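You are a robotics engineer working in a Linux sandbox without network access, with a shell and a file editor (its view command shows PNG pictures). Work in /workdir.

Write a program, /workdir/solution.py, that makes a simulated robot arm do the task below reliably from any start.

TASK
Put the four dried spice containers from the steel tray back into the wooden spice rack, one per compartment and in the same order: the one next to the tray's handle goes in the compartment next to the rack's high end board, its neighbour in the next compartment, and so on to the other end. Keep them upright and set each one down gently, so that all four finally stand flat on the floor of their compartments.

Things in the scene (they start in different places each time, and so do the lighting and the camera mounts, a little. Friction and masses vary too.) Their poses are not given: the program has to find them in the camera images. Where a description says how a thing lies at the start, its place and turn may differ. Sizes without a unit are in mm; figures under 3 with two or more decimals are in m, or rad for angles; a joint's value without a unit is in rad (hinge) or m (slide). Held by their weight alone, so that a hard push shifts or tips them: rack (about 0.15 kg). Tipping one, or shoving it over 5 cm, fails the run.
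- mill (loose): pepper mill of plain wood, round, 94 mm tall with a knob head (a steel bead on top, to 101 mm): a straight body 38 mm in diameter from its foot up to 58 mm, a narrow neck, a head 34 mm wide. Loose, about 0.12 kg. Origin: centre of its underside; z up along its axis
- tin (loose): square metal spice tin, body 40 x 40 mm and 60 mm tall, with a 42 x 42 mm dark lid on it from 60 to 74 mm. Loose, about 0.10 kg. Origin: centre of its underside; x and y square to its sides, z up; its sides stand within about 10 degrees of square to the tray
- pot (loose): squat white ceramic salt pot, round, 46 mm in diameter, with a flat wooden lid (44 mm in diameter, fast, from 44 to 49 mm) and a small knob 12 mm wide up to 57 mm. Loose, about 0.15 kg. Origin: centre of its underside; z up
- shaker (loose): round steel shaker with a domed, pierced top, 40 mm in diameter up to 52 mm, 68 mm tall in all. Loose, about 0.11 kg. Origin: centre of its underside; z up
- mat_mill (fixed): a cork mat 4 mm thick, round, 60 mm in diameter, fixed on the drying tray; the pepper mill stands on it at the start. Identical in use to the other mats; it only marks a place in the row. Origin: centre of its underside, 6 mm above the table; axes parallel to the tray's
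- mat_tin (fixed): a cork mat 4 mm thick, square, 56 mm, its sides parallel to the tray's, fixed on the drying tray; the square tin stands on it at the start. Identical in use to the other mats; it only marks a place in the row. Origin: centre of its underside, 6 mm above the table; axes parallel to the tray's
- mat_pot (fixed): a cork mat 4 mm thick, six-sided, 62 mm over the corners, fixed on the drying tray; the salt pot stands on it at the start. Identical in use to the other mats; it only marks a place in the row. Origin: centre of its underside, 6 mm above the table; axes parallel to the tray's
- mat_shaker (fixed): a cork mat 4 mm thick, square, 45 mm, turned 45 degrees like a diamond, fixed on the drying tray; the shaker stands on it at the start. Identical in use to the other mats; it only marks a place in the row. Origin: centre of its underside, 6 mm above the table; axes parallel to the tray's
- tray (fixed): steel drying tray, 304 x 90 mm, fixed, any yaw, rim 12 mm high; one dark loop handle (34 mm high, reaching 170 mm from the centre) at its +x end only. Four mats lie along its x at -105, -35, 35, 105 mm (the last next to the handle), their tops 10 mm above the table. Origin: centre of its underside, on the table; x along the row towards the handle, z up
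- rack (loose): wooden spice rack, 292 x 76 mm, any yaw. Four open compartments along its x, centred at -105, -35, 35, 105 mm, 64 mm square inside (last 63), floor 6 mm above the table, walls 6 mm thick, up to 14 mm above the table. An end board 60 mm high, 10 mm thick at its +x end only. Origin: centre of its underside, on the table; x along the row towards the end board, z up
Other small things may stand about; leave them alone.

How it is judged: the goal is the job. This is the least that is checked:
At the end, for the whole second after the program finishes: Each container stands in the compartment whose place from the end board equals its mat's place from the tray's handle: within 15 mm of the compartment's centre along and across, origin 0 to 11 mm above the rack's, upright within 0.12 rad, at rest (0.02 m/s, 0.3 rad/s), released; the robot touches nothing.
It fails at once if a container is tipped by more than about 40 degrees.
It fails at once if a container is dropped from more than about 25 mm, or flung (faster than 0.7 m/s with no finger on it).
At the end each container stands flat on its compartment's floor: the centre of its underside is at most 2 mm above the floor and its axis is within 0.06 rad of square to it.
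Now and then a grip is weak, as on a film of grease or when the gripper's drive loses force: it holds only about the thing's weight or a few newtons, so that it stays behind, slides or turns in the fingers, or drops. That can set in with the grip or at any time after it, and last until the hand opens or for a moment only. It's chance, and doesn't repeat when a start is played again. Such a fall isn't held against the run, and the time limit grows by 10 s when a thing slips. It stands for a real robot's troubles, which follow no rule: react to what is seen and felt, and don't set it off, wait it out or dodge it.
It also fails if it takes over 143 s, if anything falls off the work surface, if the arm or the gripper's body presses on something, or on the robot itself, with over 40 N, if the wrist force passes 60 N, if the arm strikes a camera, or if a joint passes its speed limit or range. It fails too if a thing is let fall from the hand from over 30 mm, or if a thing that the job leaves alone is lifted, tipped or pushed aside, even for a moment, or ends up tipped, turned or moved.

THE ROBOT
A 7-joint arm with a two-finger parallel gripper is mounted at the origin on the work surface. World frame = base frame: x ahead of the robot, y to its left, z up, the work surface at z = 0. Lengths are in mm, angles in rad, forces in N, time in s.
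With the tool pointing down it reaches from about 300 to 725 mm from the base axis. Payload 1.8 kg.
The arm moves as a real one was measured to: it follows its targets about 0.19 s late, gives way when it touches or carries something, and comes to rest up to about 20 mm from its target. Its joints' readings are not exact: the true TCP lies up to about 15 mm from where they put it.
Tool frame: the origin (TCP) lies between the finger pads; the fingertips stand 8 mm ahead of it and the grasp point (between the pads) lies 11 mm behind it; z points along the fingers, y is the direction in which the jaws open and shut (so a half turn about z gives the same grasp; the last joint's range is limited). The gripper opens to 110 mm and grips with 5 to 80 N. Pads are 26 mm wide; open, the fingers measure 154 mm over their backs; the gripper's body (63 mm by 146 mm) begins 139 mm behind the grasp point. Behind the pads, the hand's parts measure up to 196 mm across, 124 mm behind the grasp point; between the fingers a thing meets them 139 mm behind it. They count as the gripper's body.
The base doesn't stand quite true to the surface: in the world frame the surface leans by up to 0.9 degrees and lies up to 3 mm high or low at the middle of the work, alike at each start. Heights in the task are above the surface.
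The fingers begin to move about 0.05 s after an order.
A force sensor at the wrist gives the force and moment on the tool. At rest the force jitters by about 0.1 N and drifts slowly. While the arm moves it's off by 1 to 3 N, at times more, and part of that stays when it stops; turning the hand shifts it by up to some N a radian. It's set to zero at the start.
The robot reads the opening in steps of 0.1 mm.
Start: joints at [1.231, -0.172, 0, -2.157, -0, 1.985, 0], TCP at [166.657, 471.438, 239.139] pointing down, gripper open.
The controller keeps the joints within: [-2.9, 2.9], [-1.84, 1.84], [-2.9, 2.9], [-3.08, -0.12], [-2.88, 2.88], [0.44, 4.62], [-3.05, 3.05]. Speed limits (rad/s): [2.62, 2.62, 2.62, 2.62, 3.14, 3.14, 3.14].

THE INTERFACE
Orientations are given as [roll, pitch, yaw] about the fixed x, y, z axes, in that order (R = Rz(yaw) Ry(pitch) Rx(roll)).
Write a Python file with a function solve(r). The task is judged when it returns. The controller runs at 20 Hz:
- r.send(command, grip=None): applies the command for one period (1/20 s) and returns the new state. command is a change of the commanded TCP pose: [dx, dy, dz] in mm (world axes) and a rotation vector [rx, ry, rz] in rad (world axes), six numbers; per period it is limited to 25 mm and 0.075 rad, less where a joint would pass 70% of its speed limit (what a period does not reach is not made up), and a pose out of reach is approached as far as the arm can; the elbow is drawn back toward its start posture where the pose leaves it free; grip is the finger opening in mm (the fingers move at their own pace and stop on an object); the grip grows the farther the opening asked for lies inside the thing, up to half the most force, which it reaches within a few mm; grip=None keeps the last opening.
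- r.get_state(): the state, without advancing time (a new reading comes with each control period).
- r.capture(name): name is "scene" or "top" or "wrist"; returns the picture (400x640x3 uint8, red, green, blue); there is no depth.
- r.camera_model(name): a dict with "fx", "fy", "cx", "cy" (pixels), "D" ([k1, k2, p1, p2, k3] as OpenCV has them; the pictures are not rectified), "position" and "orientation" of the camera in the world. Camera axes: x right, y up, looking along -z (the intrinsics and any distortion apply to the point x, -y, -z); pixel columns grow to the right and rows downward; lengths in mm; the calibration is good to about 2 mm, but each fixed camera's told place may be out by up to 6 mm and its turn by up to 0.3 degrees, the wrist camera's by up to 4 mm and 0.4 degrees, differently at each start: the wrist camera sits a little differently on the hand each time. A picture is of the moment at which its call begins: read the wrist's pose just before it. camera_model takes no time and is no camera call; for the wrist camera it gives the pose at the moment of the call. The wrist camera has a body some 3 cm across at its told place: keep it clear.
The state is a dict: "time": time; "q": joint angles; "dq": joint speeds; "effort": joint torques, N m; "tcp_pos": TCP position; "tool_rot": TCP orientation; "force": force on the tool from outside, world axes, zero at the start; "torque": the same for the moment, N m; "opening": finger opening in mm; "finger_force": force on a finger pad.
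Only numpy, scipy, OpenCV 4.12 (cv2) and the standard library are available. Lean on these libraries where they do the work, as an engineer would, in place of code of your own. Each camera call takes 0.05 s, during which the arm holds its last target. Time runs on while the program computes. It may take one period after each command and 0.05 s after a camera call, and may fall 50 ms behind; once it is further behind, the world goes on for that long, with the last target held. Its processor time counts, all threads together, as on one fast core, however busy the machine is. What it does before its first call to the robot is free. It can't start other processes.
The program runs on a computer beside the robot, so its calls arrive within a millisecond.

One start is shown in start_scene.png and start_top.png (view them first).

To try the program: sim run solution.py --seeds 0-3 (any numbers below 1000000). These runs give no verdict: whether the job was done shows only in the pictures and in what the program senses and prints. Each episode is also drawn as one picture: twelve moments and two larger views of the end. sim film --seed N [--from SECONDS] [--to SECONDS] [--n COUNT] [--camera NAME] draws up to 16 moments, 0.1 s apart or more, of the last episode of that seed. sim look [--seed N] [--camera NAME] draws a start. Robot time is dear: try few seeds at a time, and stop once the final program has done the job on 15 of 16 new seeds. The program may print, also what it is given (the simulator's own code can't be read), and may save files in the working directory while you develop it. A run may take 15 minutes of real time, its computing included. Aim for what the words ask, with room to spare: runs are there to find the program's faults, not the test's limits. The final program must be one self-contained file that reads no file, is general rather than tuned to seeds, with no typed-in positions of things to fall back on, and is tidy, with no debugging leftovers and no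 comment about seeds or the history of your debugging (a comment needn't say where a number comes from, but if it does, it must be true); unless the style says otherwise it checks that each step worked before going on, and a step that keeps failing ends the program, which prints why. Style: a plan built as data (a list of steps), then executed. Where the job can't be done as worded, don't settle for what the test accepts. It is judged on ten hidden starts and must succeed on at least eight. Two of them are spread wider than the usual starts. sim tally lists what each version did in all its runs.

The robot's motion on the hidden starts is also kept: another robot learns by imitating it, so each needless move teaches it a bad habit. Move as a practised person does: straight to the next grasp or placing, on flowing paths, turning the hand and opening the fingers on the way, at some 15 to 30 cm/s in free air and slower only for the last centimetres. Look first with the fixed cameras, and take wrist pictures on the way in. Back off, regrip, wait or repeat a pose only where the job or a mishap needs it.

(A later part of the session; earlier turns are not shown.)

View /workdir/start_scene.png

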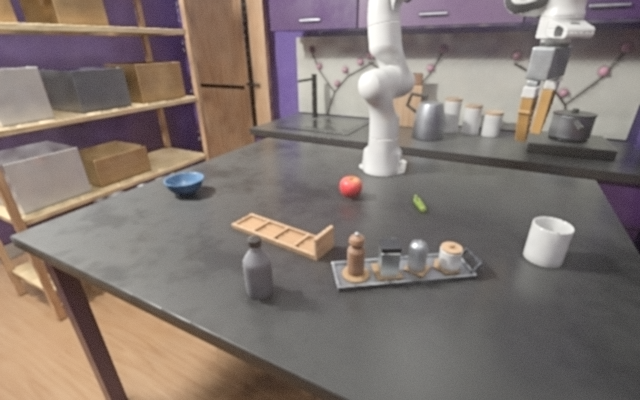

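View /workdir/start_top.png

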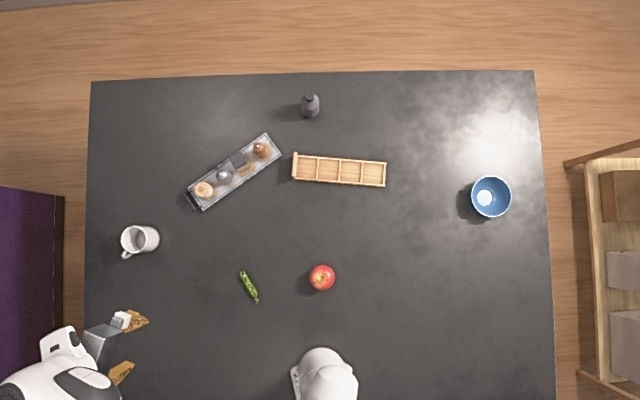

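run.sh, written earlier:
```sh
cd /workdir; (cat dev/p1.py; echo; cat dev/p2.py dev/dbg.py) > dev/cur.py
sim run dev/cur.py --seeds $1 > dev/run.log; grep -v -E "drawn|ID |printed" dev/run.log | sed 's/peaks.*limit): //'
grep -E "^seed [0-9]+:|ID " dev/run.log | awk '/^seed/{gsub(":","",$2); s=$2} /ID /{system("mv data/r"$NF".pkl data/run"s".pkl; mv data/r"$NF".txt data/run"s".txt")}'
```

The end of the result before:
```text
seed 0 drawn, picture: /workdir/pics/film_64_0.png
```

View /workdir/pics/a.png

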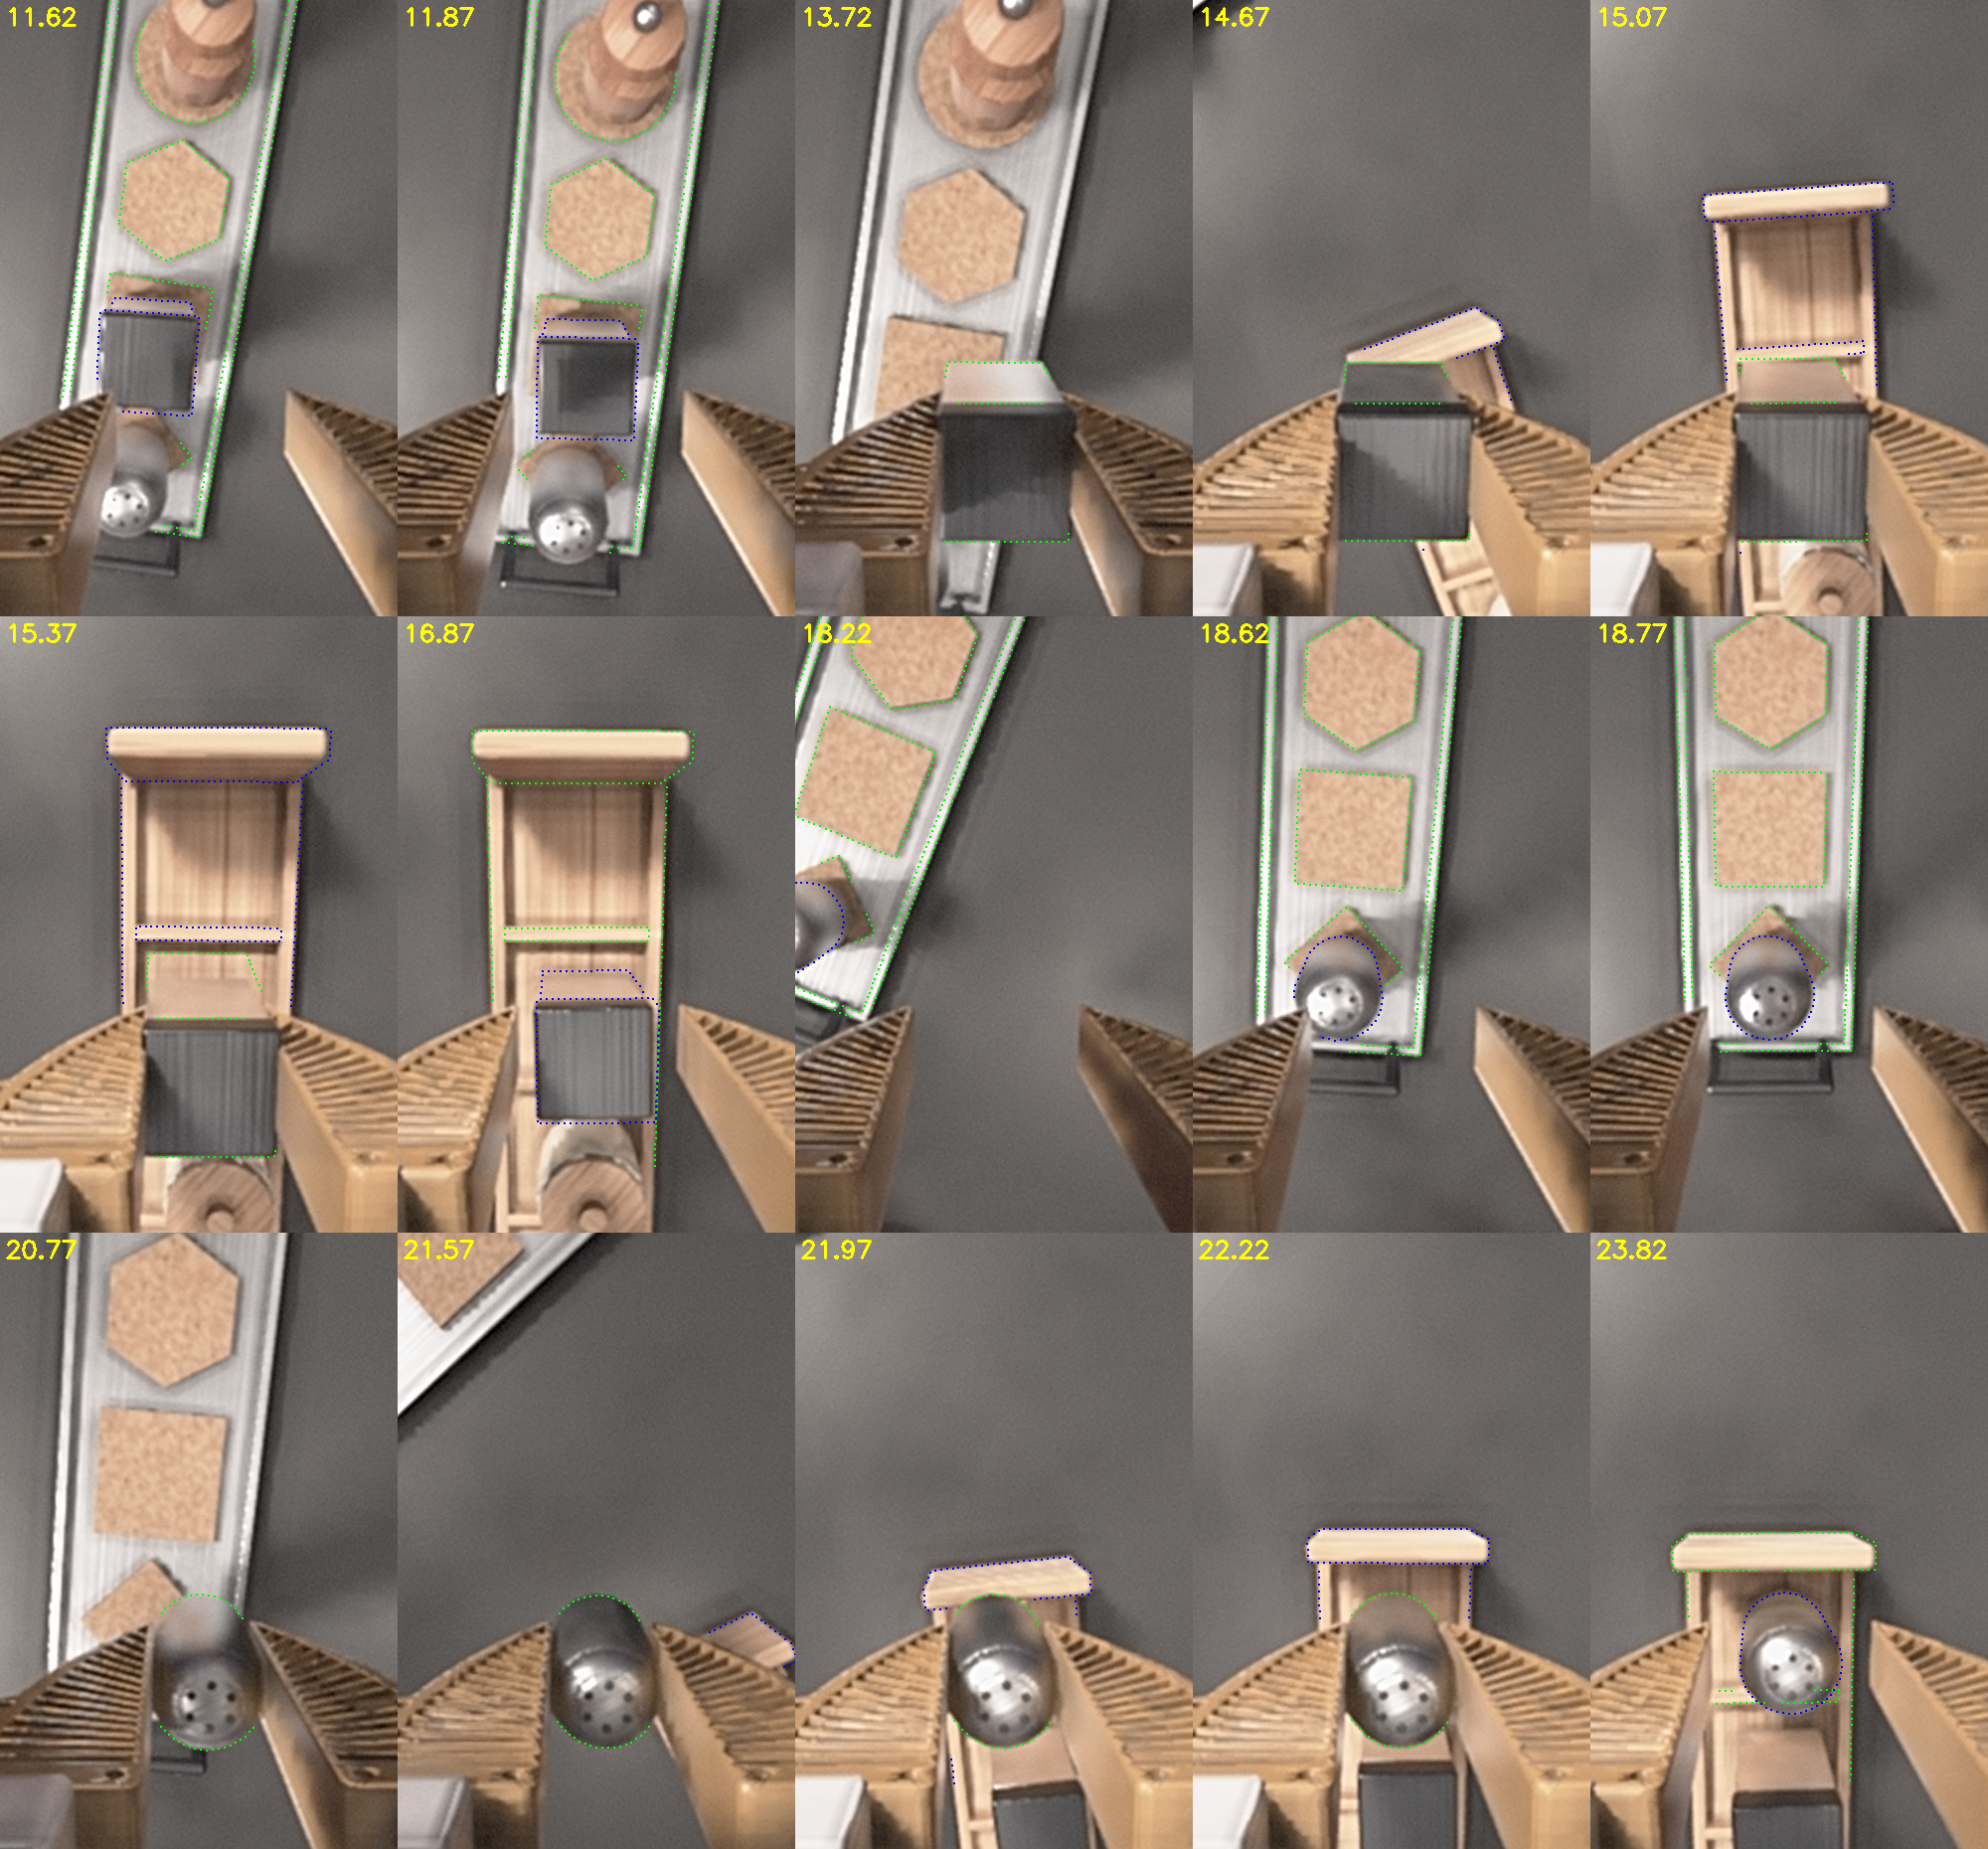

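```bash
cd /workdir; cat > dev/dyn.py <<'E'
import sys,pickle; sys.path.insert(0,'/workdir/dev')
import numpy as np,cv2
from scipy.spatial.transform import Rotation as Rot
from scipy.optimize import least_squares
from scipy.signal import lfilter
np.set_printoptions(precision=2,suppress=True,linewidth=170)
DH=[(0,333,0),(0,0,-1),(0,316,1),(82.5,0,1),(-82.5,384,-1),(0,0,1),(88,0,1)]
def jac(q,tcp):
    R=np.eye(3);p=np.zeros(3);J=[]
    for (a,d,al),th in zip(DH,q):
        p=p+R[:,0]*a; R=R@Rot.from_rotvec([al*np.pi/2,0,0]).as_matrix(); p=p+R[:,2]*d; R=R@Rot.from_rotvec([0,0,th]).as_matrix()
        J.append(np.r_[np.cross(R[:,2],tcp-p),R[:,2]])
    return np.array(J).T,R.T@(tcp-p)
def get(n):
    L,_=pickle.load(open(f'/workdir/data/run{n}.pkl','rb'))
    return [a for k,a in L if k=='tick']
if __name__=='__main__':
  T=get(0); print(jac(T[0][0]['q'],T[0][0]['tcp_pos'])[1],jac(T[200][0]['q'],T[200][0]['tcp_pos'])[1])
  prev=np.zeros(6); rows=[]
  for s,ref,at,off in T:
    r=prev+(off-prev)/.2; prev=off
    J,_=jac(s['q'],s['tcp_pos']); rq=np.linalg.solve(J[:,[0,1,3,4,5,6]],r)
    rows.append([s['time'],*r[:3],*rq*1000,*s['dq'][[0,1,3,4,5,6]]])
  rows=np.array(rows); im=np.full((9*130,1700,3),255,'u1')
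  for k in range(9):
    y0=65+130*k; cv2.line(im,(0,y0),(1700,y0),(200,200,200))
    cv2.polylines(im,[np.c_[rows[:,0]*50,y0-rows[:,1+k]*(5 if k<3 else 2.5)].astype('i4')],False,(0,0,255))
    if k>=3: cv2.polylines(im,[np.c_[rows[:,0]*50,y0+rows[:,7+k]*100].astype('i4')],False,(255,0,0))
  cv2.imwrite('/workdir/pics/a.png',im)
E
python3 dev/dyn.py
```

View /workdir/pics/a.png

```text
[  0.   -0.  340.3] [  0.   -0.  340.3]
```

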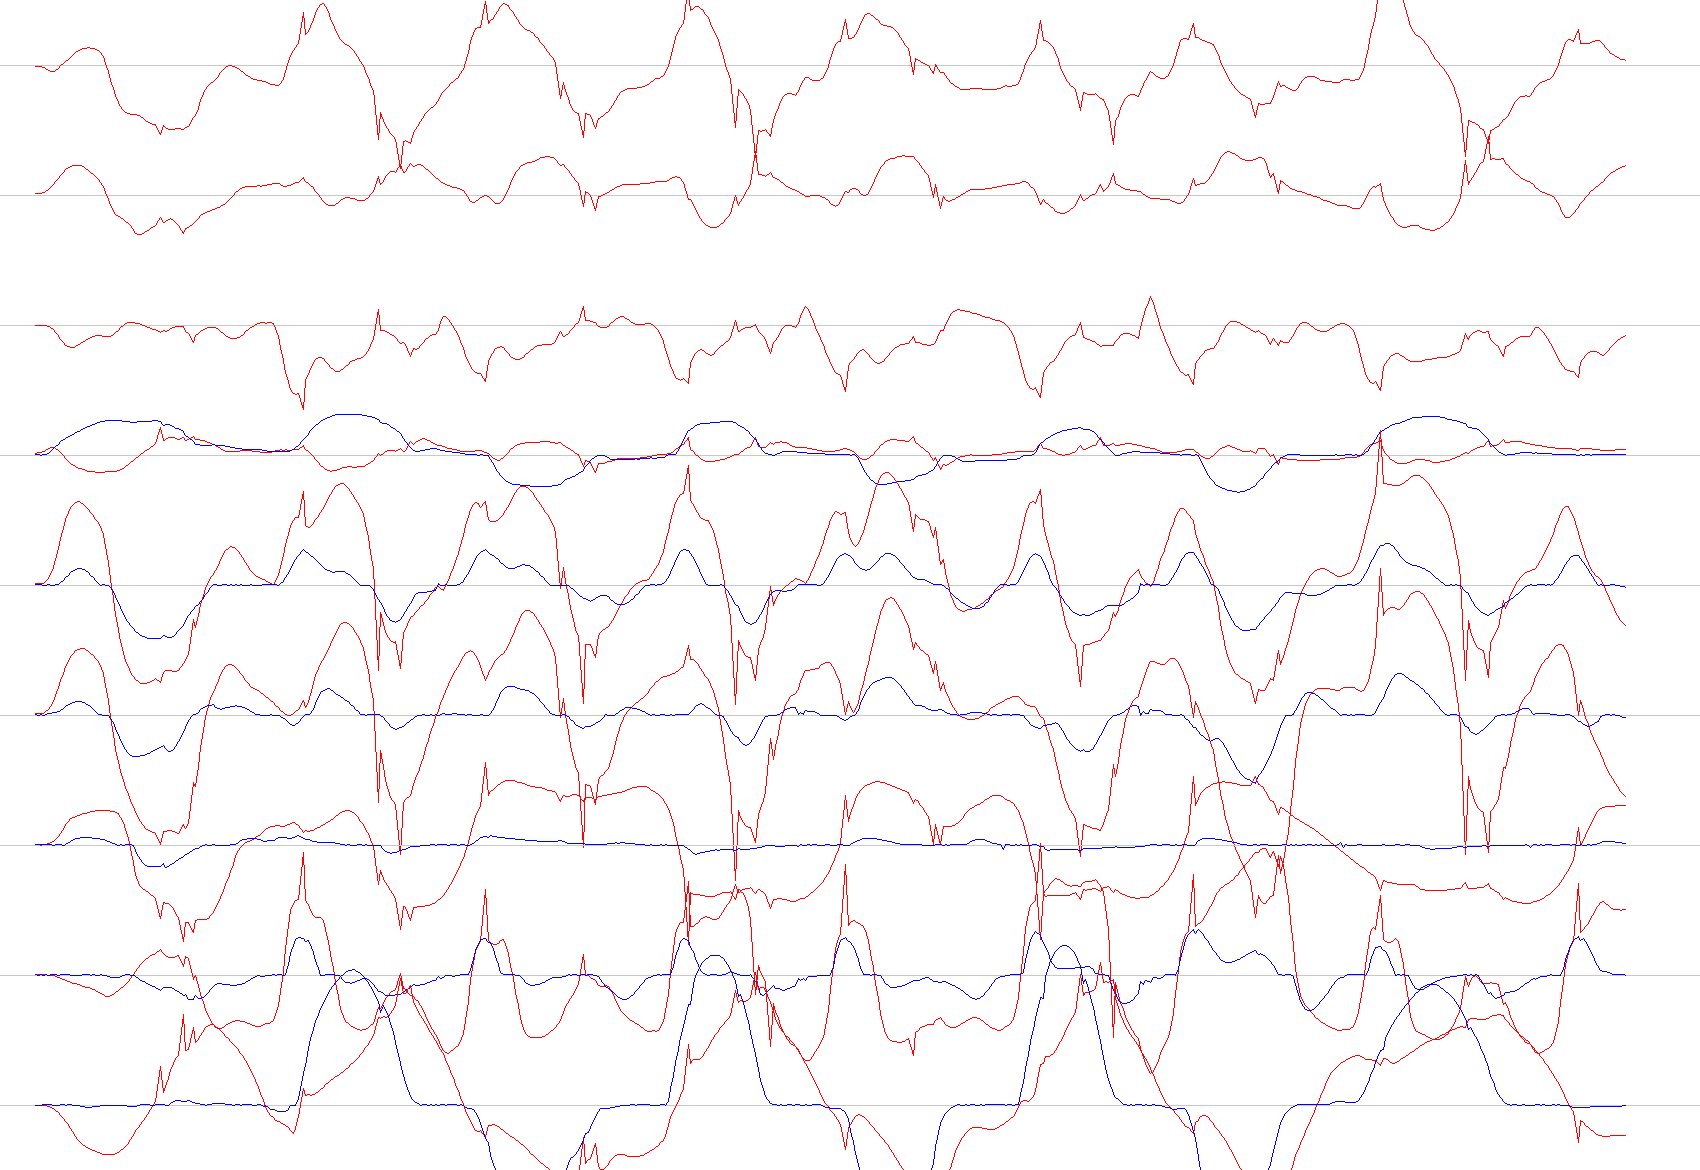

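```bash
cd /workdir; sed -i 's/a\[0\].offset.copy())/a[0].offset.copy(),a[0].commands[-1].copy())/' dev/dbg.py; sed -i 's/elif force - np.median/elif forces and force - np.median/; s/^            if height > 6:/            if height > 6 or left > 0.5:/' dev/p2.py; bash dev/run.sh 1-4; for i in 1 2 3 4; do echo == $i; grep -v down data/run$i.txt | grep -E "item|held|gripped|calib" | awk '{printf "%s\n",$0}' | cut -c1-90; done
```

```text
seed 1: ran (33.65 s, 0.5 s of it while the program computed)
  {'wrist_N': 10.12, 'joint_speed': 0.26}
    all four containers are in the rack
seed 2: ran (35.02 s, 0.52 s of it while the program computed)
  {'wrist_N': 6.72, 'joint_speed': 0.36}
    all four containers are in the rack
seed 3: ran (37.25 s, 0.55 s of it while the program computed)
  {'wrist_N': 11.31, 'joint_speed': 0.28}
    all four containers are in the rack
seed 4: stopped at 31.46 s: the force at the wrist passed 60 N (31.46 s, 0.53 s of it while the program computed)
  {'wrist_N': 60.13, 'joint_speed': 0.32}
4 run
== 1
calib 0.71 [0.60 4.3 0.14]
  item mill 0.54 [2.2 -2.5 10.0] -0.00
  item mill 0.53 [-1.3 -2.5 10.0] 0.00
  item mill 0.55 [-1.3 -2.2 10.0] 0.00
  gripped 6.27 35.33 34.42 [0.27 2.3 -2.5 0.01 -0.00 -0.00]
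  held mill 6.97 0.51 0.60 0.60 [6.5 0.33 12.9] [-0.16 -0.01]
  held mill 8.02 0.47 0.55 0.53 [-4.7 0.85 10.7] [-0.01 -0.01]
  held mill 8.42 0.46 0.58 0.50 [11.1 -1.3 12.7] [-0.21 0.01]
  held mill 8.72 0.46 0.55 0.54 [-4.5 0.72 9.8] [0.00 -0.01]
  item mill 0.45 [2.9 0.01 6.0] -0.00
  item shaker 0.46 [-4.3 -6.0 10.0] -0.00
  item shaker 0.67 [-0.63 -3.2 10.0] 0.00
  item shaker 0.62 [-0.88 -3.3 9.9] 0.00
  gripped 13.62 37.25 33.61 [0.11 0.50 -0.86 0.00 -0.00 0.00]
  held shaker 14.42 0.53 0.54 0.55 [-1.4 0.19 -2.6] [0.05 0.03]
  held shaker 15.02 0.61 0.67 0.59 [-1.5 0.14 -2.7] [0.05 -0.01]
  held shaker 15.42 0.56 0.59 0.61 [-1.9 0.26 -0.38] [-0.00 -0.02]
  held shaker 15.72 0.59 0.60 0.63 [-1.4 -0.14 -2.1] [-0.01 -0.01]
  item shaker 0.66 [0.80 0.84 6.0] -0.00
  item pot 0.73 [1.5 3.7 9.9] 0.00
  item pot 0.67 [1.4 2.7 9.9] 0.00
  item pot 0.68 [1.4 2.8 9.8] 0.00
  gripped 20.12 43.14 26.38 [-0.94 -1.8 -2.9 -0.01 0.01 0.00]
  held pot 20.82 0.74 0.74 0.71 [-1.7 -0.14 2.2] [-0.01 0.01]
  held pot 21.47 0.65 0.64 0.66 [-0.65 0.16 2.1] [-0.02 0.00]
  held pot 21.82 0.71 0.69 0.70 [-1.4 -0.36 1.9] [-0.01 0.01]
  held pot 22.02 0.68 0.67 0.66 [-1.7 0.10 2.2] [-0.00 0.00]
  item pot 0.68 [4.0 1.2 5.9] -0.00
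  item tin 0.50 [0.93 -5.9 10.0] 0.11
  item tin 0.61 [0.77 -3.5 9.9] 0.10
  item tin 0.61 [-0.44 -4.1 9.7] 0.09
  gripped 26.27 39.55 35.72 [1.1 -0.42 -2.5 0.00 0.00 0.01]
  held tin 26.97 0.61 0.74 0.76 [-3.5 -0.64 7.7] [-0.04 0.02]
  held tin 28.37 0.55 0.64 0.70 [-3.7 0.15 8.9] [-0.04 -0.01]
  held tin 28.82 0.59 0.71 0.75 [-4.0 0.63 8.9] [-0.03 -0.01]
  held tin 29.22 0.60 0.73 0.76 [-4.0 0.40 9.1] [-0.03 -0.01]
  item tin 0.46 [3.7 -0.12 5.8] -0.02
== 2
calib 0.65 [1.3 0.59 -1.0]
  item pot 0.71 [1.3 -0.55 10.0] 0.00
  item pot 0.70 [1.8 -2.1 10.0] 0.00
  item pot 0.71 [1.9 -2.2 10.0] 0.00
  gripped 5.27 43.26 29.36 [-1.8 0.35 1.3 0.01 0.00 0.01]
  held pot 6.07 0.72 0.71 0.74 [-0.50 0.49 2.5] [-0.01 -0.02]
  held pot 7.17 0.72 0.71 0.72 [-0.72 0.29 3.0] [-0.00 -0.02]
  held pot 7.57 0.72 0.70 0.70 [-0.44 0.44 3.0] [-0.01 -0.02]
  held pot 7.67 0.70 0.71 0.70 [-0.94 0.05 3.4] [-0.00 -0.01]
  item pot 0.58 [-4.1 1.7 5.9] -0.00
  item mill 0.64 [-0.35 1.8 9.9] 0.00
  item mill 0.53 [-0.41 -0.36 9.9] 0.00
  item mill 0.50 [-1.1 -0.29 9.8] 0.00
  gripped 13.37 35.20 30.60 [0.96 0.27 -1.5 -0.00 0.00 0.00]
  held mill 14.12 0.48 0.56 0.50 [-3.1 0.03 14.9] [-0.04 -0.00]
  held mill 15.22 0.50 0.59 0.59 [-3.3 0.52 14.2] [-0.04 -0.01]
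  held mill 15.62 0.52 0.64 0.57 [11.1 1.3 12.9] [-0.21 -0.02]
  held mill 15.72 0.50 0.66 0.63 [11.5 -0.84 12.6] [-0.21 0.01]
  item mill 0.41 [-7.4 -0.49 5.9] -0.00
  item shaker 0.61 [2.5 -1.8 10.0] -0.00
  item shaker 0.71 [2.8 -0.81 10.0] 0.00
  item shaker 0.71 [2.8 -0.95 10.0] 0.00
  gripped 21.27 37.38 37.46 [1.8 0.68 -2.9 0.00 0.00 0.00]
  held shaker 21.97 0.67 0.69 0.71 [0.15 0.23 -2.0] [-0.01 -0.01]
  held shaker 23.27 0.62 0.64 0.67 [-0.13 0.44 -1.9] [-0.00 -0.02]
  held shaker 23.67 0.80 0.81 0.83 [-0.08 0.18 -1.8] [-0.00 -0.01]
  held shaker 23.92 0.74 0.76 0.77 [-0.90 0.56 4.0] [-0.05 -0.01]
  item shaker 0.66 [-4.2 5.4 5.9] -0.00
  item tin 0.51 [1.9 1.4 10.0] 0.13
  item tin 0.74 [-1.1 1.6 9.9] 0.12
  item tin 0.70 [-0.68 1.8 9.8] 0.13
  gripped 28.82 39.55 35.60 [2.3 3.0 -2.8 0.01 0.01 0.00]
  held tin 29.52 0.51 0.69 0.70 [0.78 -0.18 8.5] [-0.03 -0.00]
  held tin 30.47 0.40 0.58 0.65 [0.32 0.57 7.6] [-0.02 0.00]
  held tin 30.87 0.52 0.71 0.76 [0.54 -0.19 7.6] [-0.02 0.01]
  held tin 31.07 0.51 0.70 0.75 [0.64 -0.05 7.4] [-0.02 0.00]
  item tin 0.67 [-3.4 5.0 5.6] -0.01
== 3
calib 0.61 [-0.92 1.5 0.16]
  item shaker 0.49 [-0.27 6.4 10.1] -0.00
  item shaker 0.56 [2.5 -2.0 10.0] -0.00
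  item shaker 0.64 [2.2 -1.7 9.9] -0.00
  gripped 5.95 37.25 34.72 [1.3 2.4 -0.56 0.01 -0.01 -0.00]
  held shaker 6.65 0.60 0.61 0.61 [1.3 0.40 -2.5] [0.03 -0.01]
  held shaker 8.30 0.51 0.53 0.55 [-0.99 -0.46 9.2] [-0.04 0.00]
  held shaker 8.75 0.63 0.63 0.63 [-1.4 0.88 15.0] [-0.08 -0.01]
  held shaker 9.05 0.66 0.66 0.68 [0.48 0.45 3.2] [-0.00 -0.01]
  item shaker 0.63 [-7.2 3.1 5.8] 0.00
  item tin 0.50 [-1.7 -0.47 10.0] 0.13
  item tin 0.57 [-1.2 -2.8 9.9] 0.15
  item tin 0.63 [-0.59 -1.9 9.8] 0.17
  gripped 14.20 39.42 35.95 [1.3 0.44 -2.5 0.00 0.00 0.00]
  held tin 14.90 0.59 0.66 0.70 [-1.4 0.24 7.8] [-0.01 0.00]
  held tin 16.25 0.35 0.51 0.55 [-2.9 1.3 19.7] [-0.08 0.01]
  held tin 16.65 0.56 0.63 0.66 [-1.6 0.15 9.4] [-0.01 0.00]
  held tin 16.75 0.61 0.68 0.70 [-1.5 0.14 8.4] [-0.01 -0.00]
  item tin 0.60 [0.30 0.66 5.9] -0.02
  item pot 0.60 [-2.5 1.1 10.0] 0.00
  item pot 0.67 [-2.8 1.6 9.9] 0.00
  item pot 0.68 [-2.9 2.1 9.8] 0.00
  gripped 21.90 43.26 34.64 [2.0 1.0 -2.8 0.01 0.00 -0.00]
  held pot 22.55 0.68 0.70 0.71 [0.62 0.29 -0.54] [0.03 -0.01]
  held pot 23.75 0.74 0.76 0.74 [0.22 0.59 2.5] [0.00 -0.02]
  held pot 24.15 0.71 0.72 0.71 [0.10 0.78 2.7] [0.00 -0.02]
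  held pot 24.75 0.72 0.73 0.74 [0.18 0.53 2.5] [0.00 -0.02]
  item pot 0.63 [-3.8 1.1 5.9] 0.00
  item mill 0.50 [-1.5 -0.40 10.0] 0.00
  item mill 0.50 [0.01 2.5 10.0] 0.00
  item mill 0.47 [-0.31 2.6 9.9] 0.00
  gripped 29.70 35.20 33.80 [0.09 0.03 -1.7 0.00 0.00 0.00]
  held mill 30.40 0.41 0.54 0.54 [-0.20 0.58 12.2] [-0.01 -0.00]
  held mill 32.40 0.48 0.57 0.56 [-3.1 1.9 33.0] [-0.11 -0.01]
  held mill 32.80 0.46 0.52 0.51 [-2.4 1.3 24.9] [-0.06 -0.01]
  held mill 33.10 0.50 0.53 0.51 [-2.6 0.49 24.4] [-0.06 0.01]
  item mill 0.43 [-5.2 3.7 6.1] -0.00
== 4
calib 0.59 [-1.9 1.7 -3.9]
  item mill 0.55 [0.88 1.2 10.0] 0.00
  item mill 0.53 [-0.58 1.9 9.9] 0.00
  item mill 0.48 [-0.07 3.0 9.9] 0.00
  gripped 4.22 35.20 32.25 [-0.53 -0.04 -1.9 -0.00 0.00 0.00]
  held mill 4.92 0.46 0.52 0.52 [-3.2 0.56 11.6] [-0.04 -0.00]
  held mill 6.08 0.50 0.57 0.61 [-3.5 1.3 12.7] [-0.04 -0.01]
  held mill 6.53 0.50 0.58 0.58 [9.7 1.2 13.8] [-0.20 -0.01]
  held mill 6.72 0.45 0.53 0.53 [-3.7 0.64 10.1] [-0.02 -0.00]
  item mill 0.48 [2.2 6.1 5.8] 0.00
  item tin 0.71 [0.56 0.05 9.9] 0.03
  item tin 0.70 [0.98 0.28 9.8] 0.02
  item tin 0.69 [0.97 0.27 9.7] 0.03
  gripped 11.78 39.42 35.48 [0.96 0.69 -1.4 -0.00 0.00 -0.00]
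  held tin 12.53 0.62 0.68 0.70 [-1.1 0.27 6.1] [-0.04 0.00]
  held tin 13.53 0.57 0.65 0.37 [-5.4 0.54 26.1] [0.16 0.02]
  held tin 13.97 0.60 0.74 0.70 [3.8 -1.4 12.9] [-0.14 0.03]
  held tin 14.28 0.56 0.68 0.59 [7.6 -2.2 14.3] [-0.20 0.02]
  item tin 0.58 [1.8 5.7 5.9] 0.07
  item pot 0.67 [-1.0 2.2 10.0] -0.00
  item pot 0.66 [-1.4 2.5 9.9] -0.00
  item pot 0.67 [-1.4 2.7 9.9] 0.00
  gripped 19.18 43.26 30.74 [1.8 0.76 -3.0 -0.00 0.00 -0.00]
  held pot 19.93 0.65 0.67 0.67 [-1.2 0.49 4.0] [-0.03 -0.01]
  held pot 20.77 0.66 0.67 0.66 [-1.5 0.66 2.4] [-0.01 -0.02]
  held pot 21.18 0.61 0.61 0.60 [-0.56 -0.08 2.5] [-0.03 -0.00]
  held pot 21.48 0.59 0.60 0.53 [-1.2 0.60 2.3] [-0.01 -0.02]
  item pot 0.57 [2.1 -0.18 6.0] 0.00
  item shaker 0.76 [0.32 -3.0 9.9] -0.00
  item shaker 0.73 [-1.0 -3.1 9.9] -0.00
  item shaker 0.68 [-1.0 -3.1 9.8] -0.00
  gripped 26.12 37.25 32.35 [2.0 0.21 -2.6 -0.01 0.00 -0.01]
  held shaker 26.88 0.53 0.65 0.60 [1.1 -1.1 18.0] [-0.12 -0.01]
  held shaker 27.62 0.46 0.55 0.59 [-2.5 -0.14 3.0] [0.09 0.04]
  held shaker 28.02 0.68 0.71 0.56 [10.1 0.23 4.8] [-0.23 -0.01]
  held shaker 28.18 0.54 0.64 0.63 [2.5 -0.19 9.1] [-0.11 0.01]
mv: cannot stat 'data/r1198069.pkl': No such file or directory
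```

```bash
cd /workdir; cat dev/run.log | tail -8; tail -25 data/run4.txt; ls -la data/r*; sim film --seed 4 --from 26 --to 31.5 --n 12
```

```text
  peaks (forces smoothed over 0.04 s; joint_speed as a share of its limit): {'wrist_N': 60.13, 'joint_speed': 0.32}
  printed:
    ID 1198069
seed 1 drawn, picture: /workdir/pics/film_68_1.png
seed 2 drawn, picture: /workdir/pics/film_68_2.png
seed 3 drawn, picture: /workdir/pics/film_68_3.png
seed 4 drawn, picture: /workdir/pics/film_68_4.png
4 run
    down 30.23 8.72 38.91 [4.1 0.72] -43.67
    down 30.27 8.67 39.71 [4.2 0.66] -45.00
    down 30.32 8.63 40.27 [4.2 0.67] -46.31
    down 30.38 8.64 41.54 [4.3 0.65] -47.65
    down 30.43 8.57 41.95 [4.2 0.64] -48.91
    down 30.48 8.54 42.63 [4.2 0.67] -50.21
    down 30.52 8.51 43.54 [4.2 0.65] -51.51
    down 30.57 8.42 44.51 [4.1 0.69] -52.76
    down 30.62 8.39 45.39 [4.1 0.66] -54.07
    down 30.68 8.39 45.95 [4.2 0.63] -55.42
    down 30.73 8.36 46.87 [4.2 0.67] -56.73
    down 30.77 8.32 47.50 [4.1 0.69] -58.03
    down 30.82 8.32 48.32 [4.1 0.63] -59.37
    down 30.88 8.24 49.11 [4.1 0.65] -60.64
    down 30.93 8.20 50.48 [4.1 0.65] -61.96
    down 30.98 8.20 50.64 [4.1 0.67] -63.31
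    down 31.02 8.13 51.66 [4.0 0.67] -64.60
    down 31.07 8.11 52.07 [4.0 0.69] -65.95
    down 31.12 8.04 53.31 [4.0 0.67] -67.25
    down 31.18 8.02 53.96 [4.0 0.72] -68.61
    down 31.23 7.99 55.07 [4.0 0.65] -69.95
    down 31.27 7.97 55.53 [4.0 0.66] -71.31
    down 31.32 7.92 56.10 [4.0 0.66] -72.64
    down 31.38 7.89 57.19 [4.0 0.62] -73.98
    down 31.43 7.82 57.99 [3.9 0.68] -75.29
-rw-r--r-- 1 agent agent 29309268 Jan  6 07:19 data/run0.pkl
-rw-r--r-- 1 agent agent     6978 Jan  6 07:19 data/run0.txt
-rw-r--r-- 1 agent agent 29352238 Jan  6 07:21 data/run1.pkl
-rw-r--r-- 1 agent agent     7260 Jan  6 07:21 data/run1.txt
-rw-r--r-- 1 agent agent 29375026 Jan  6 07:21 data/run2.pkl
-rw-r--r-- 1 agent agent     7324 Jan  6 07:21 data/run2.txt
-rw-r--r-- 1 agent agent 29412171 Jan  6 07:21 data/run3.pkl
-rw-r--r-- 1 agent agent     7266 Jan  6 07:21 data/run3.txt
-rw-r--r-- 1 agent agent     8795 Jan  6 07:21 data/run4.txt
picture: /workdir/pics/part_0_4.png
```

```bash
cd /workdir; grep -A32 "gripped 26" data/run4.txt; grep -A32 "gripped 29" data/run3.txt | tail -22;  python3 dev/show.py 3 26 34
```

View /workdir/pics/a.png

```text
  gripped 26.12 37.25 32.35 [2.0 0.21 -2.6 -0.01 0.00 -0.01]
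arch 26.12 top 67.30 gate 57.18 cross 0.13 1.82 fall 1.67 0.64
  held shaker 26.88 0.53 0.65 0.60 [1.1 -1.1 18.0] [-0.12 -0.01]
  held shaker 27.62 0.46 0.55 0.59 [-2.5 -0.14 3.0] [0.09 0.04]
  fix 27.62 0.00 [0.00 0.00 0.00] 0.00 [-0.00 -0.00] z 3.50
  held shaker 28.02 0.68 0.71 0.56 [10.1 0.23 4.8] [-0.23 -0.01]
  fix 28.02 0.51 [2.9 1.3 1.8] 0.00 [-0.01 -0.01] z 5.29
  held shaker 28.18 0.54 0.64 0.63 [2.5 -0.19 9.1] [-0.11 0.01]
  fix 28.18 0.74 [-1.0 -0.95 2.3] -0.00 [0.01 0.01] z 7.56
    down 28.48 27.83 -0.59 [-5.5 1.9] -9.84
    down 28.52 27.28 -0.83 [-5.2 1.9] -10.75
    down 28.57 26.30 -0.53 [-4.9 1.9] -11.30
    down 28.62 24.78 -0.41 [-4.7 1.8] -11.79
    down 28.68 22.87 -0.17 [-4.5 1.8] -12.42
    down 28.73 20.61 0.02 [-4.2 1.7] -12.58
    down 28.77 17.94 -1.08 [-4.1 1.6] -12.09
    down 28.82 14.99 -1.19 [-3.9 1.6] -10.94
    down 28.88 11.87 -0.71 [-3.8 1.5] -9.17
    down 28.93 9.84 15.98 [-3.3 1.8] -8.48
    down 28.98 10.34 2.17 [-2.3 1.9] -10.34
    down 29.02 10.18 6.03 [-2.0 1.8] -11.57
    down 29.07 10.19 5.97 [-1.9 1.8] -12.98
    down 29.12 10.11 7.27 [-1.9 1.7] -14.29
    down 29.18 10.07 9.15 [-1.9 1.8] -15.65
    down 29.23 9.99 10.46 [-1.9 1.7] -16.97
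    down 29.27 9.92 11.76 [-1.8 1.7] -18.29
    down 29.32 9.80 14.24 [-1.6 1.7] -19.57
    down 29.38 9.76 15.57 [-1.6 1.7] -20.93
    down 29.43 9.64 17.60 [-1.5 1.7] -22.21
    down 29.48 9.59 19.03 [-1.4 1.7] -23.56
    down 29.52 9.48 21.12 [-1.4 1.7] -24.85
    down 29.57 9.41 23.14 [-1.2 1.7] -26.18
    down 29.62 9.32 25.23 [-0.67 1.6] -27.50
  fix 32.40 0.73 [4.6 -2.7 1.7] -0.00 [-0.01 -0.01] z 8.15
  held mill 32.80 0.46 0.52 0.51 [-2.4 1.3 24.9] [-0.06 -0.01]
  fix 32.80 0.66 [2.4 3.4 2.5] 0.00 [-0.00 -0.01] z 10.64
  held mill 33.10 0.50 0.53 0.51 [-2.6 0.49 24.4] [-0.06 0.01]
  fix 33.10 0.68 [-0.37 1.5 1.0] -0.01 [0.01 0.01] z 11.66
    down 33.30 42.81 -0.82 [-2.9 -3.7] -19.90
    down 33.35 37.71 -0.98 [-1.3 -2.9] -18.72
    down 33.40 32.72 -1.63 [0.19 -2.0] -17.48
    down 33.45 27.94 -1.59 [1.5 -1.0] -16.93
    down 33.50 23.38 -0.29 [2.5 -0.06] -15.85
    down 33.55 18.89 -0.49 [3.1 0.75] -14.02
    down 33.60 14.66 -1.85 [3.4 1.3] -11.51
    down 33.65 10.67 -1.85 [3.3 1.7] -8.92
    down 33.70 7.18 -2.25 [3.1 1.9] -6.84
    down 33.75 4.21 -2.04 [2.7 1.8] -5.27
    down 33.80 1.88 -2.08 [2.4 1.6] -4.35
    down 33.85 0.09 -2.01 [2.1 1.4] -3.95
    down 33.90 -1.24 -1.84 [2.0 1.0] -4.03
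    down 33.95 -2.00 3.35 [2.0 0.72] -4.66
arch 34.15 top 147.32 gate 137.32 cross 0.00 0.30 fall 1.04 0.45
  fix 34.85 0.71 [-1.6 1.1 -0.06] -0.00 [0.01 0.02] z 11.60
  item mill 0.43 [-5.2 3.7 6.1] -0.00
```

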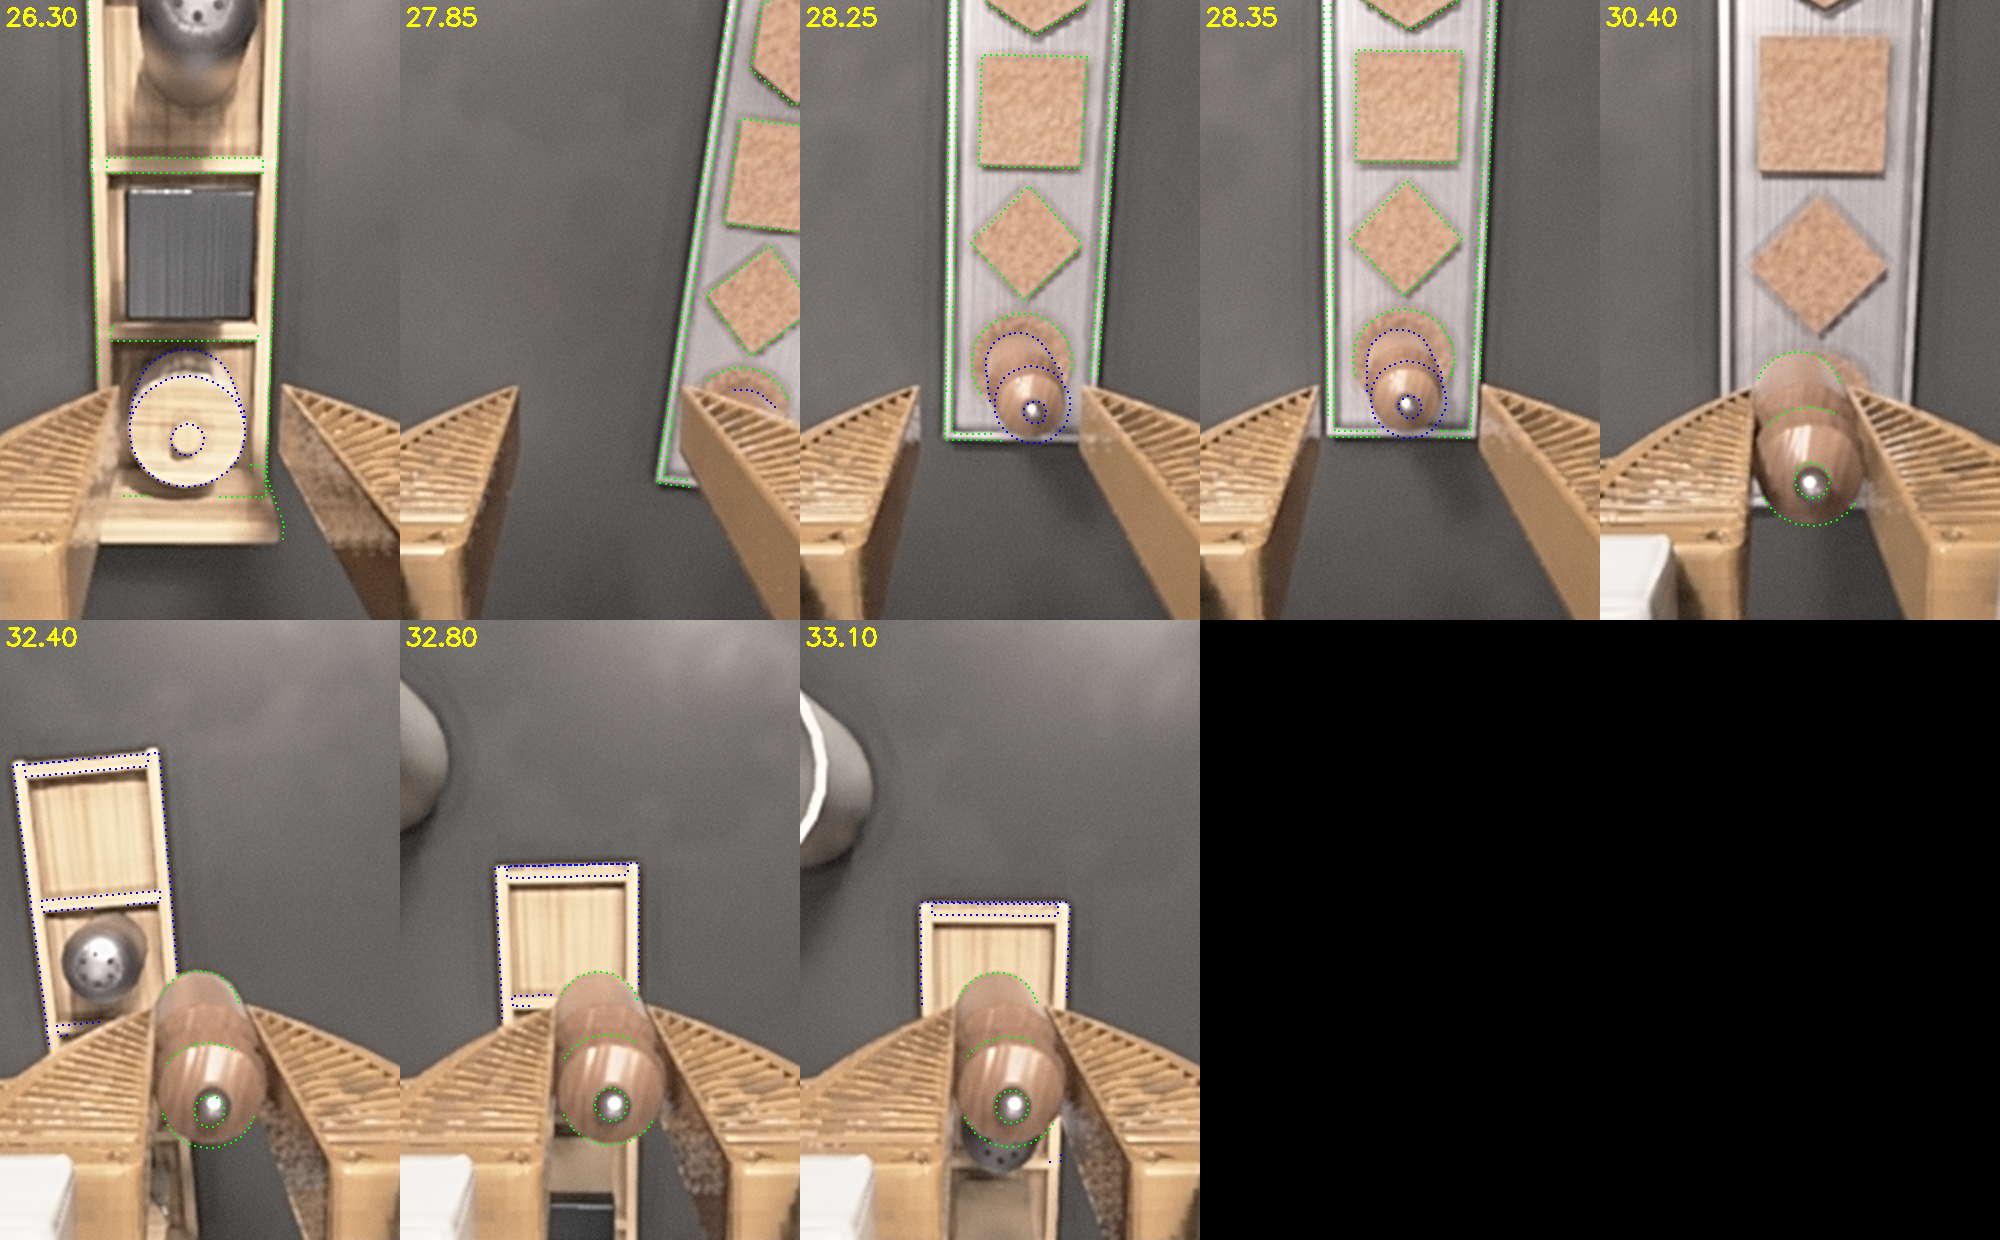

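View /workdir/pics/part_0_4.png

```bash
cd /workdir; cat > dev/ff.py <<'E'
from dyn import *
import sys
G=lambda x: lfilter([0,0,.146],[1,-1.457,.603],x,axis=0)
def series(n):
    T=get(n); t=np.array([a[0]['time'] for a in T]); k=np.r_[0,np.cumsum(np.round(np.diff(t)/.05).astype(int))]; N=k[-1]+1
    idx=np.searchsorted(k,np.arange(N),'right')-1; ok=np.zeros(N,bool); ok[k]=1
    cmd=np.array([a[4] for a in T])[idx]; at=np.array([a[2] for a in T]); ref=np.array([a[1] for a in T])[idx]
    at=np.array([np.interp(np.arange(N),k,at[:,i]) for i in range(6)]).T
    J=np.array([jac(a[0]['q'],a[0]['tcp_pos'])[0] for a in T])[idx]
    F=np.array([a[0]['force'][2] for a in T])[idx]; ok&=F<2; ok[:8]=0
    return cmd,at,ref,J,ok,np.array([a[0]['q'] for a in T])
W=np.array([1,1,1,200,200,30.])
def feats(S,play,src):
    cmd,at,ref,J,ok,q=S
    u=(cmd if src=='cmd' else ref); y=lfilter([.146],[1,-1.457,.603],u-u[0],axis=0) if 0 else lfilter([.5],[1,-.5],u-u[0],axis=0)
    v=np.diff(y,axis=0,prepend=y[:1])/.05
    dq=np.einsum('nij,nj->ni',np.linalg.pinv(J*np.array([1e-3]*3+[1]*3)[:,None]),v*([1e-3]*3+[1]*3))
    s=np.zeros_like(dq)
    for i in range(1,len(dq)): s[i]=np.clip(s[i-1]+dq[i]*.05/play,-1,1)
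    dd=np.diff(dq,axis=0,prepend=dq[:1])/.05
    return np.concatenate([G(J*f[:,None,:]) for f in (dq,s,dd,np.ones_like(dq))],2)
if __name__=='__main__':
  SS=[series(n) for n in sys.argv[1:]]
  print(SS[0][5].min(0),SS[0][5].max(0))
  for src in ('ref','cmd'):
   for play in (.004,.01,.02,.04):
    A=np.concatenate([feats(S,play,src)[S[4]] for S in SS]); b=np.concatenate([(S[1]-S[0][0]-G(S[0]-S[0][0]))[S[4]] for S in SS])
    for cols in (list(range(14))+list(range(21,28)),range(28)):
      cols=list(cols)
      M=(A[:,:,cols]*W[:,None]).reshape(-1,len(cols)); th=np.linalg.solve(M.T@M+np.eye(len(cols))*1e3,M.T@(b*W).ravel())
      print(src,play,len(cols),(b*W).std(0),((b-A[:,:,cols]@th)*W).std(0))
    if play==.01: print(th.reshape(4,7)*1000)
E
python3 dev/ff.py 1 2 3
```

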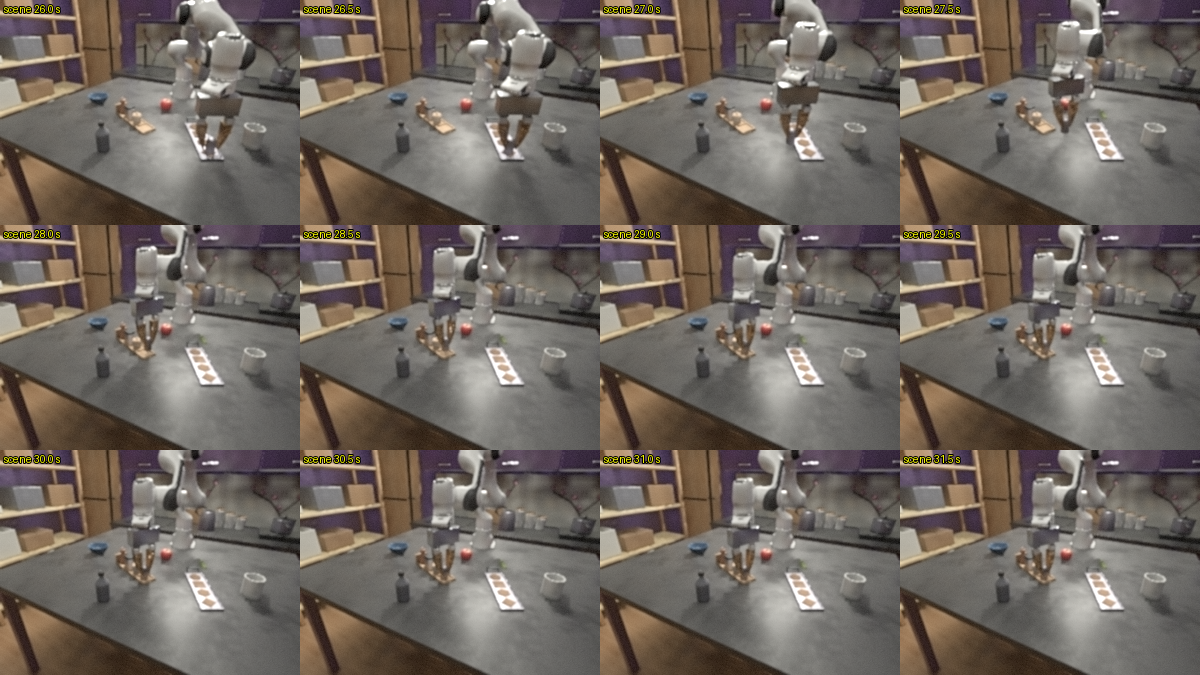

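```text
[-0.36 -0.61 -0.49 -2.61 -0.19  1.94 -0.2 ] [ 1.23  0.57  0.28 -1.61  0.14  2.56  0.91]
ref 0.004 21 [6.89 3.4  3.61 2.32 2.96 0.26] [3.2  2.28 2.9  1.6  2.13 0.2 ]
ref 0.004 28 [6.89 3.4  3.61 2.32 2.96 0.26] [3.09 2.13 2.85 1.54 1.98 0.21]
ref 0.01 21 [6.89 3.4  3.61 2.32 2.96 0.26] [3.11 1.99 2.9  1.4  1.86 0.2 ]
ref 0.01 28 [6.89 3.4  3.61 2.32 2.96 0.26] [3.04 1.92 2.85 1.37 1.79 0.19]
[[ 25.41 -61.4    2.81 -69.47  -5.39 -84.92   6.18]
 [ -2.89  -1.34  -0.52  -0.83 -15.31  -9.49 -16.68]
 [ -4.95   1.65   7.99   3.2   10.06   8.01   6.15]
 [ -6.05   5.05   8.6   -2.91  -2.02   5.88   5.26]]
ref 0.02 21 [6.89 3.4  3.61 2.32 2.96 0.26] [3.05 1.97 2.92 1.45 1.72 0.2 ]
ref 0.02 28 [6.89 3.4  3.61 2.32 2.96 0.26] [3.01 1.9  2.88 1.42 1.7  0.19]
ref 0.04 21 [6.89 3.4  3.61 2.32 2.96 0.26] [3.18 2.39 2.97 1.9  1.93 0.2 ]
ref 0.04 28 [6.89 3.4  3.61 2.32 2.96 0.26] [3.14 2.24 2.93 1.84 1.93 0.2 ]
cmd 0.004 21 [6.89 3.4  3.61 2.32 2.96 0.26] [2.75 1.99 2.86 1.41 1.91 0.18]
cmd 0.004 28 [6.89 3.4  3.61 2.32 2.96 0.26] [2.6  1.82 2.83 1.35 1.76 0.18]
cmd 0.01 21 [6.89 3.4  3.61 2.32 2.96 0.26] [2.63 1.78 2.87 1.22 1.67 0.18]
cmd 0.01 28 [6.89 3.4  3.61 2.32 2.96 0.26] [2.52 1.66 2.83 1.19 1.6  0.17]
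[[ 19.19 -58.3    2.68 -62.19   3.54 -76.94   3.86]
 [ -1.89  -1.25  -0.58  -1.91 -16.03  -9.2  -15.58]
 [ -4.88   0.95   7.83   3.17   6.96   6.34   6.87]
 [ -3.78   4.86   6.26  -3.2   -2.5    6.32   5.92]]
cmd 0.02 21 [6.89 3.4  3.61 2.32 2.96 0.26] [2.62 1.71 2.86 1.18 1.54 0.18]
cmd 0.02 28 [6.89 3.4  3.61 2.32 2.96 0.26] [2.57 1.61 2.82 1.15 1.53 0.17]
cmd 0.04 21 [6.89 3.4  3.61 2.32 2.96 0.26] [2.76 1.85 2.84 1.37 1.63 0.19]
cmd 0.04 28 [6.89 3.4  3.61 2.32 2.96 0.26] [2.75 1.76 2.81 1.34 1.63 0.18]
```

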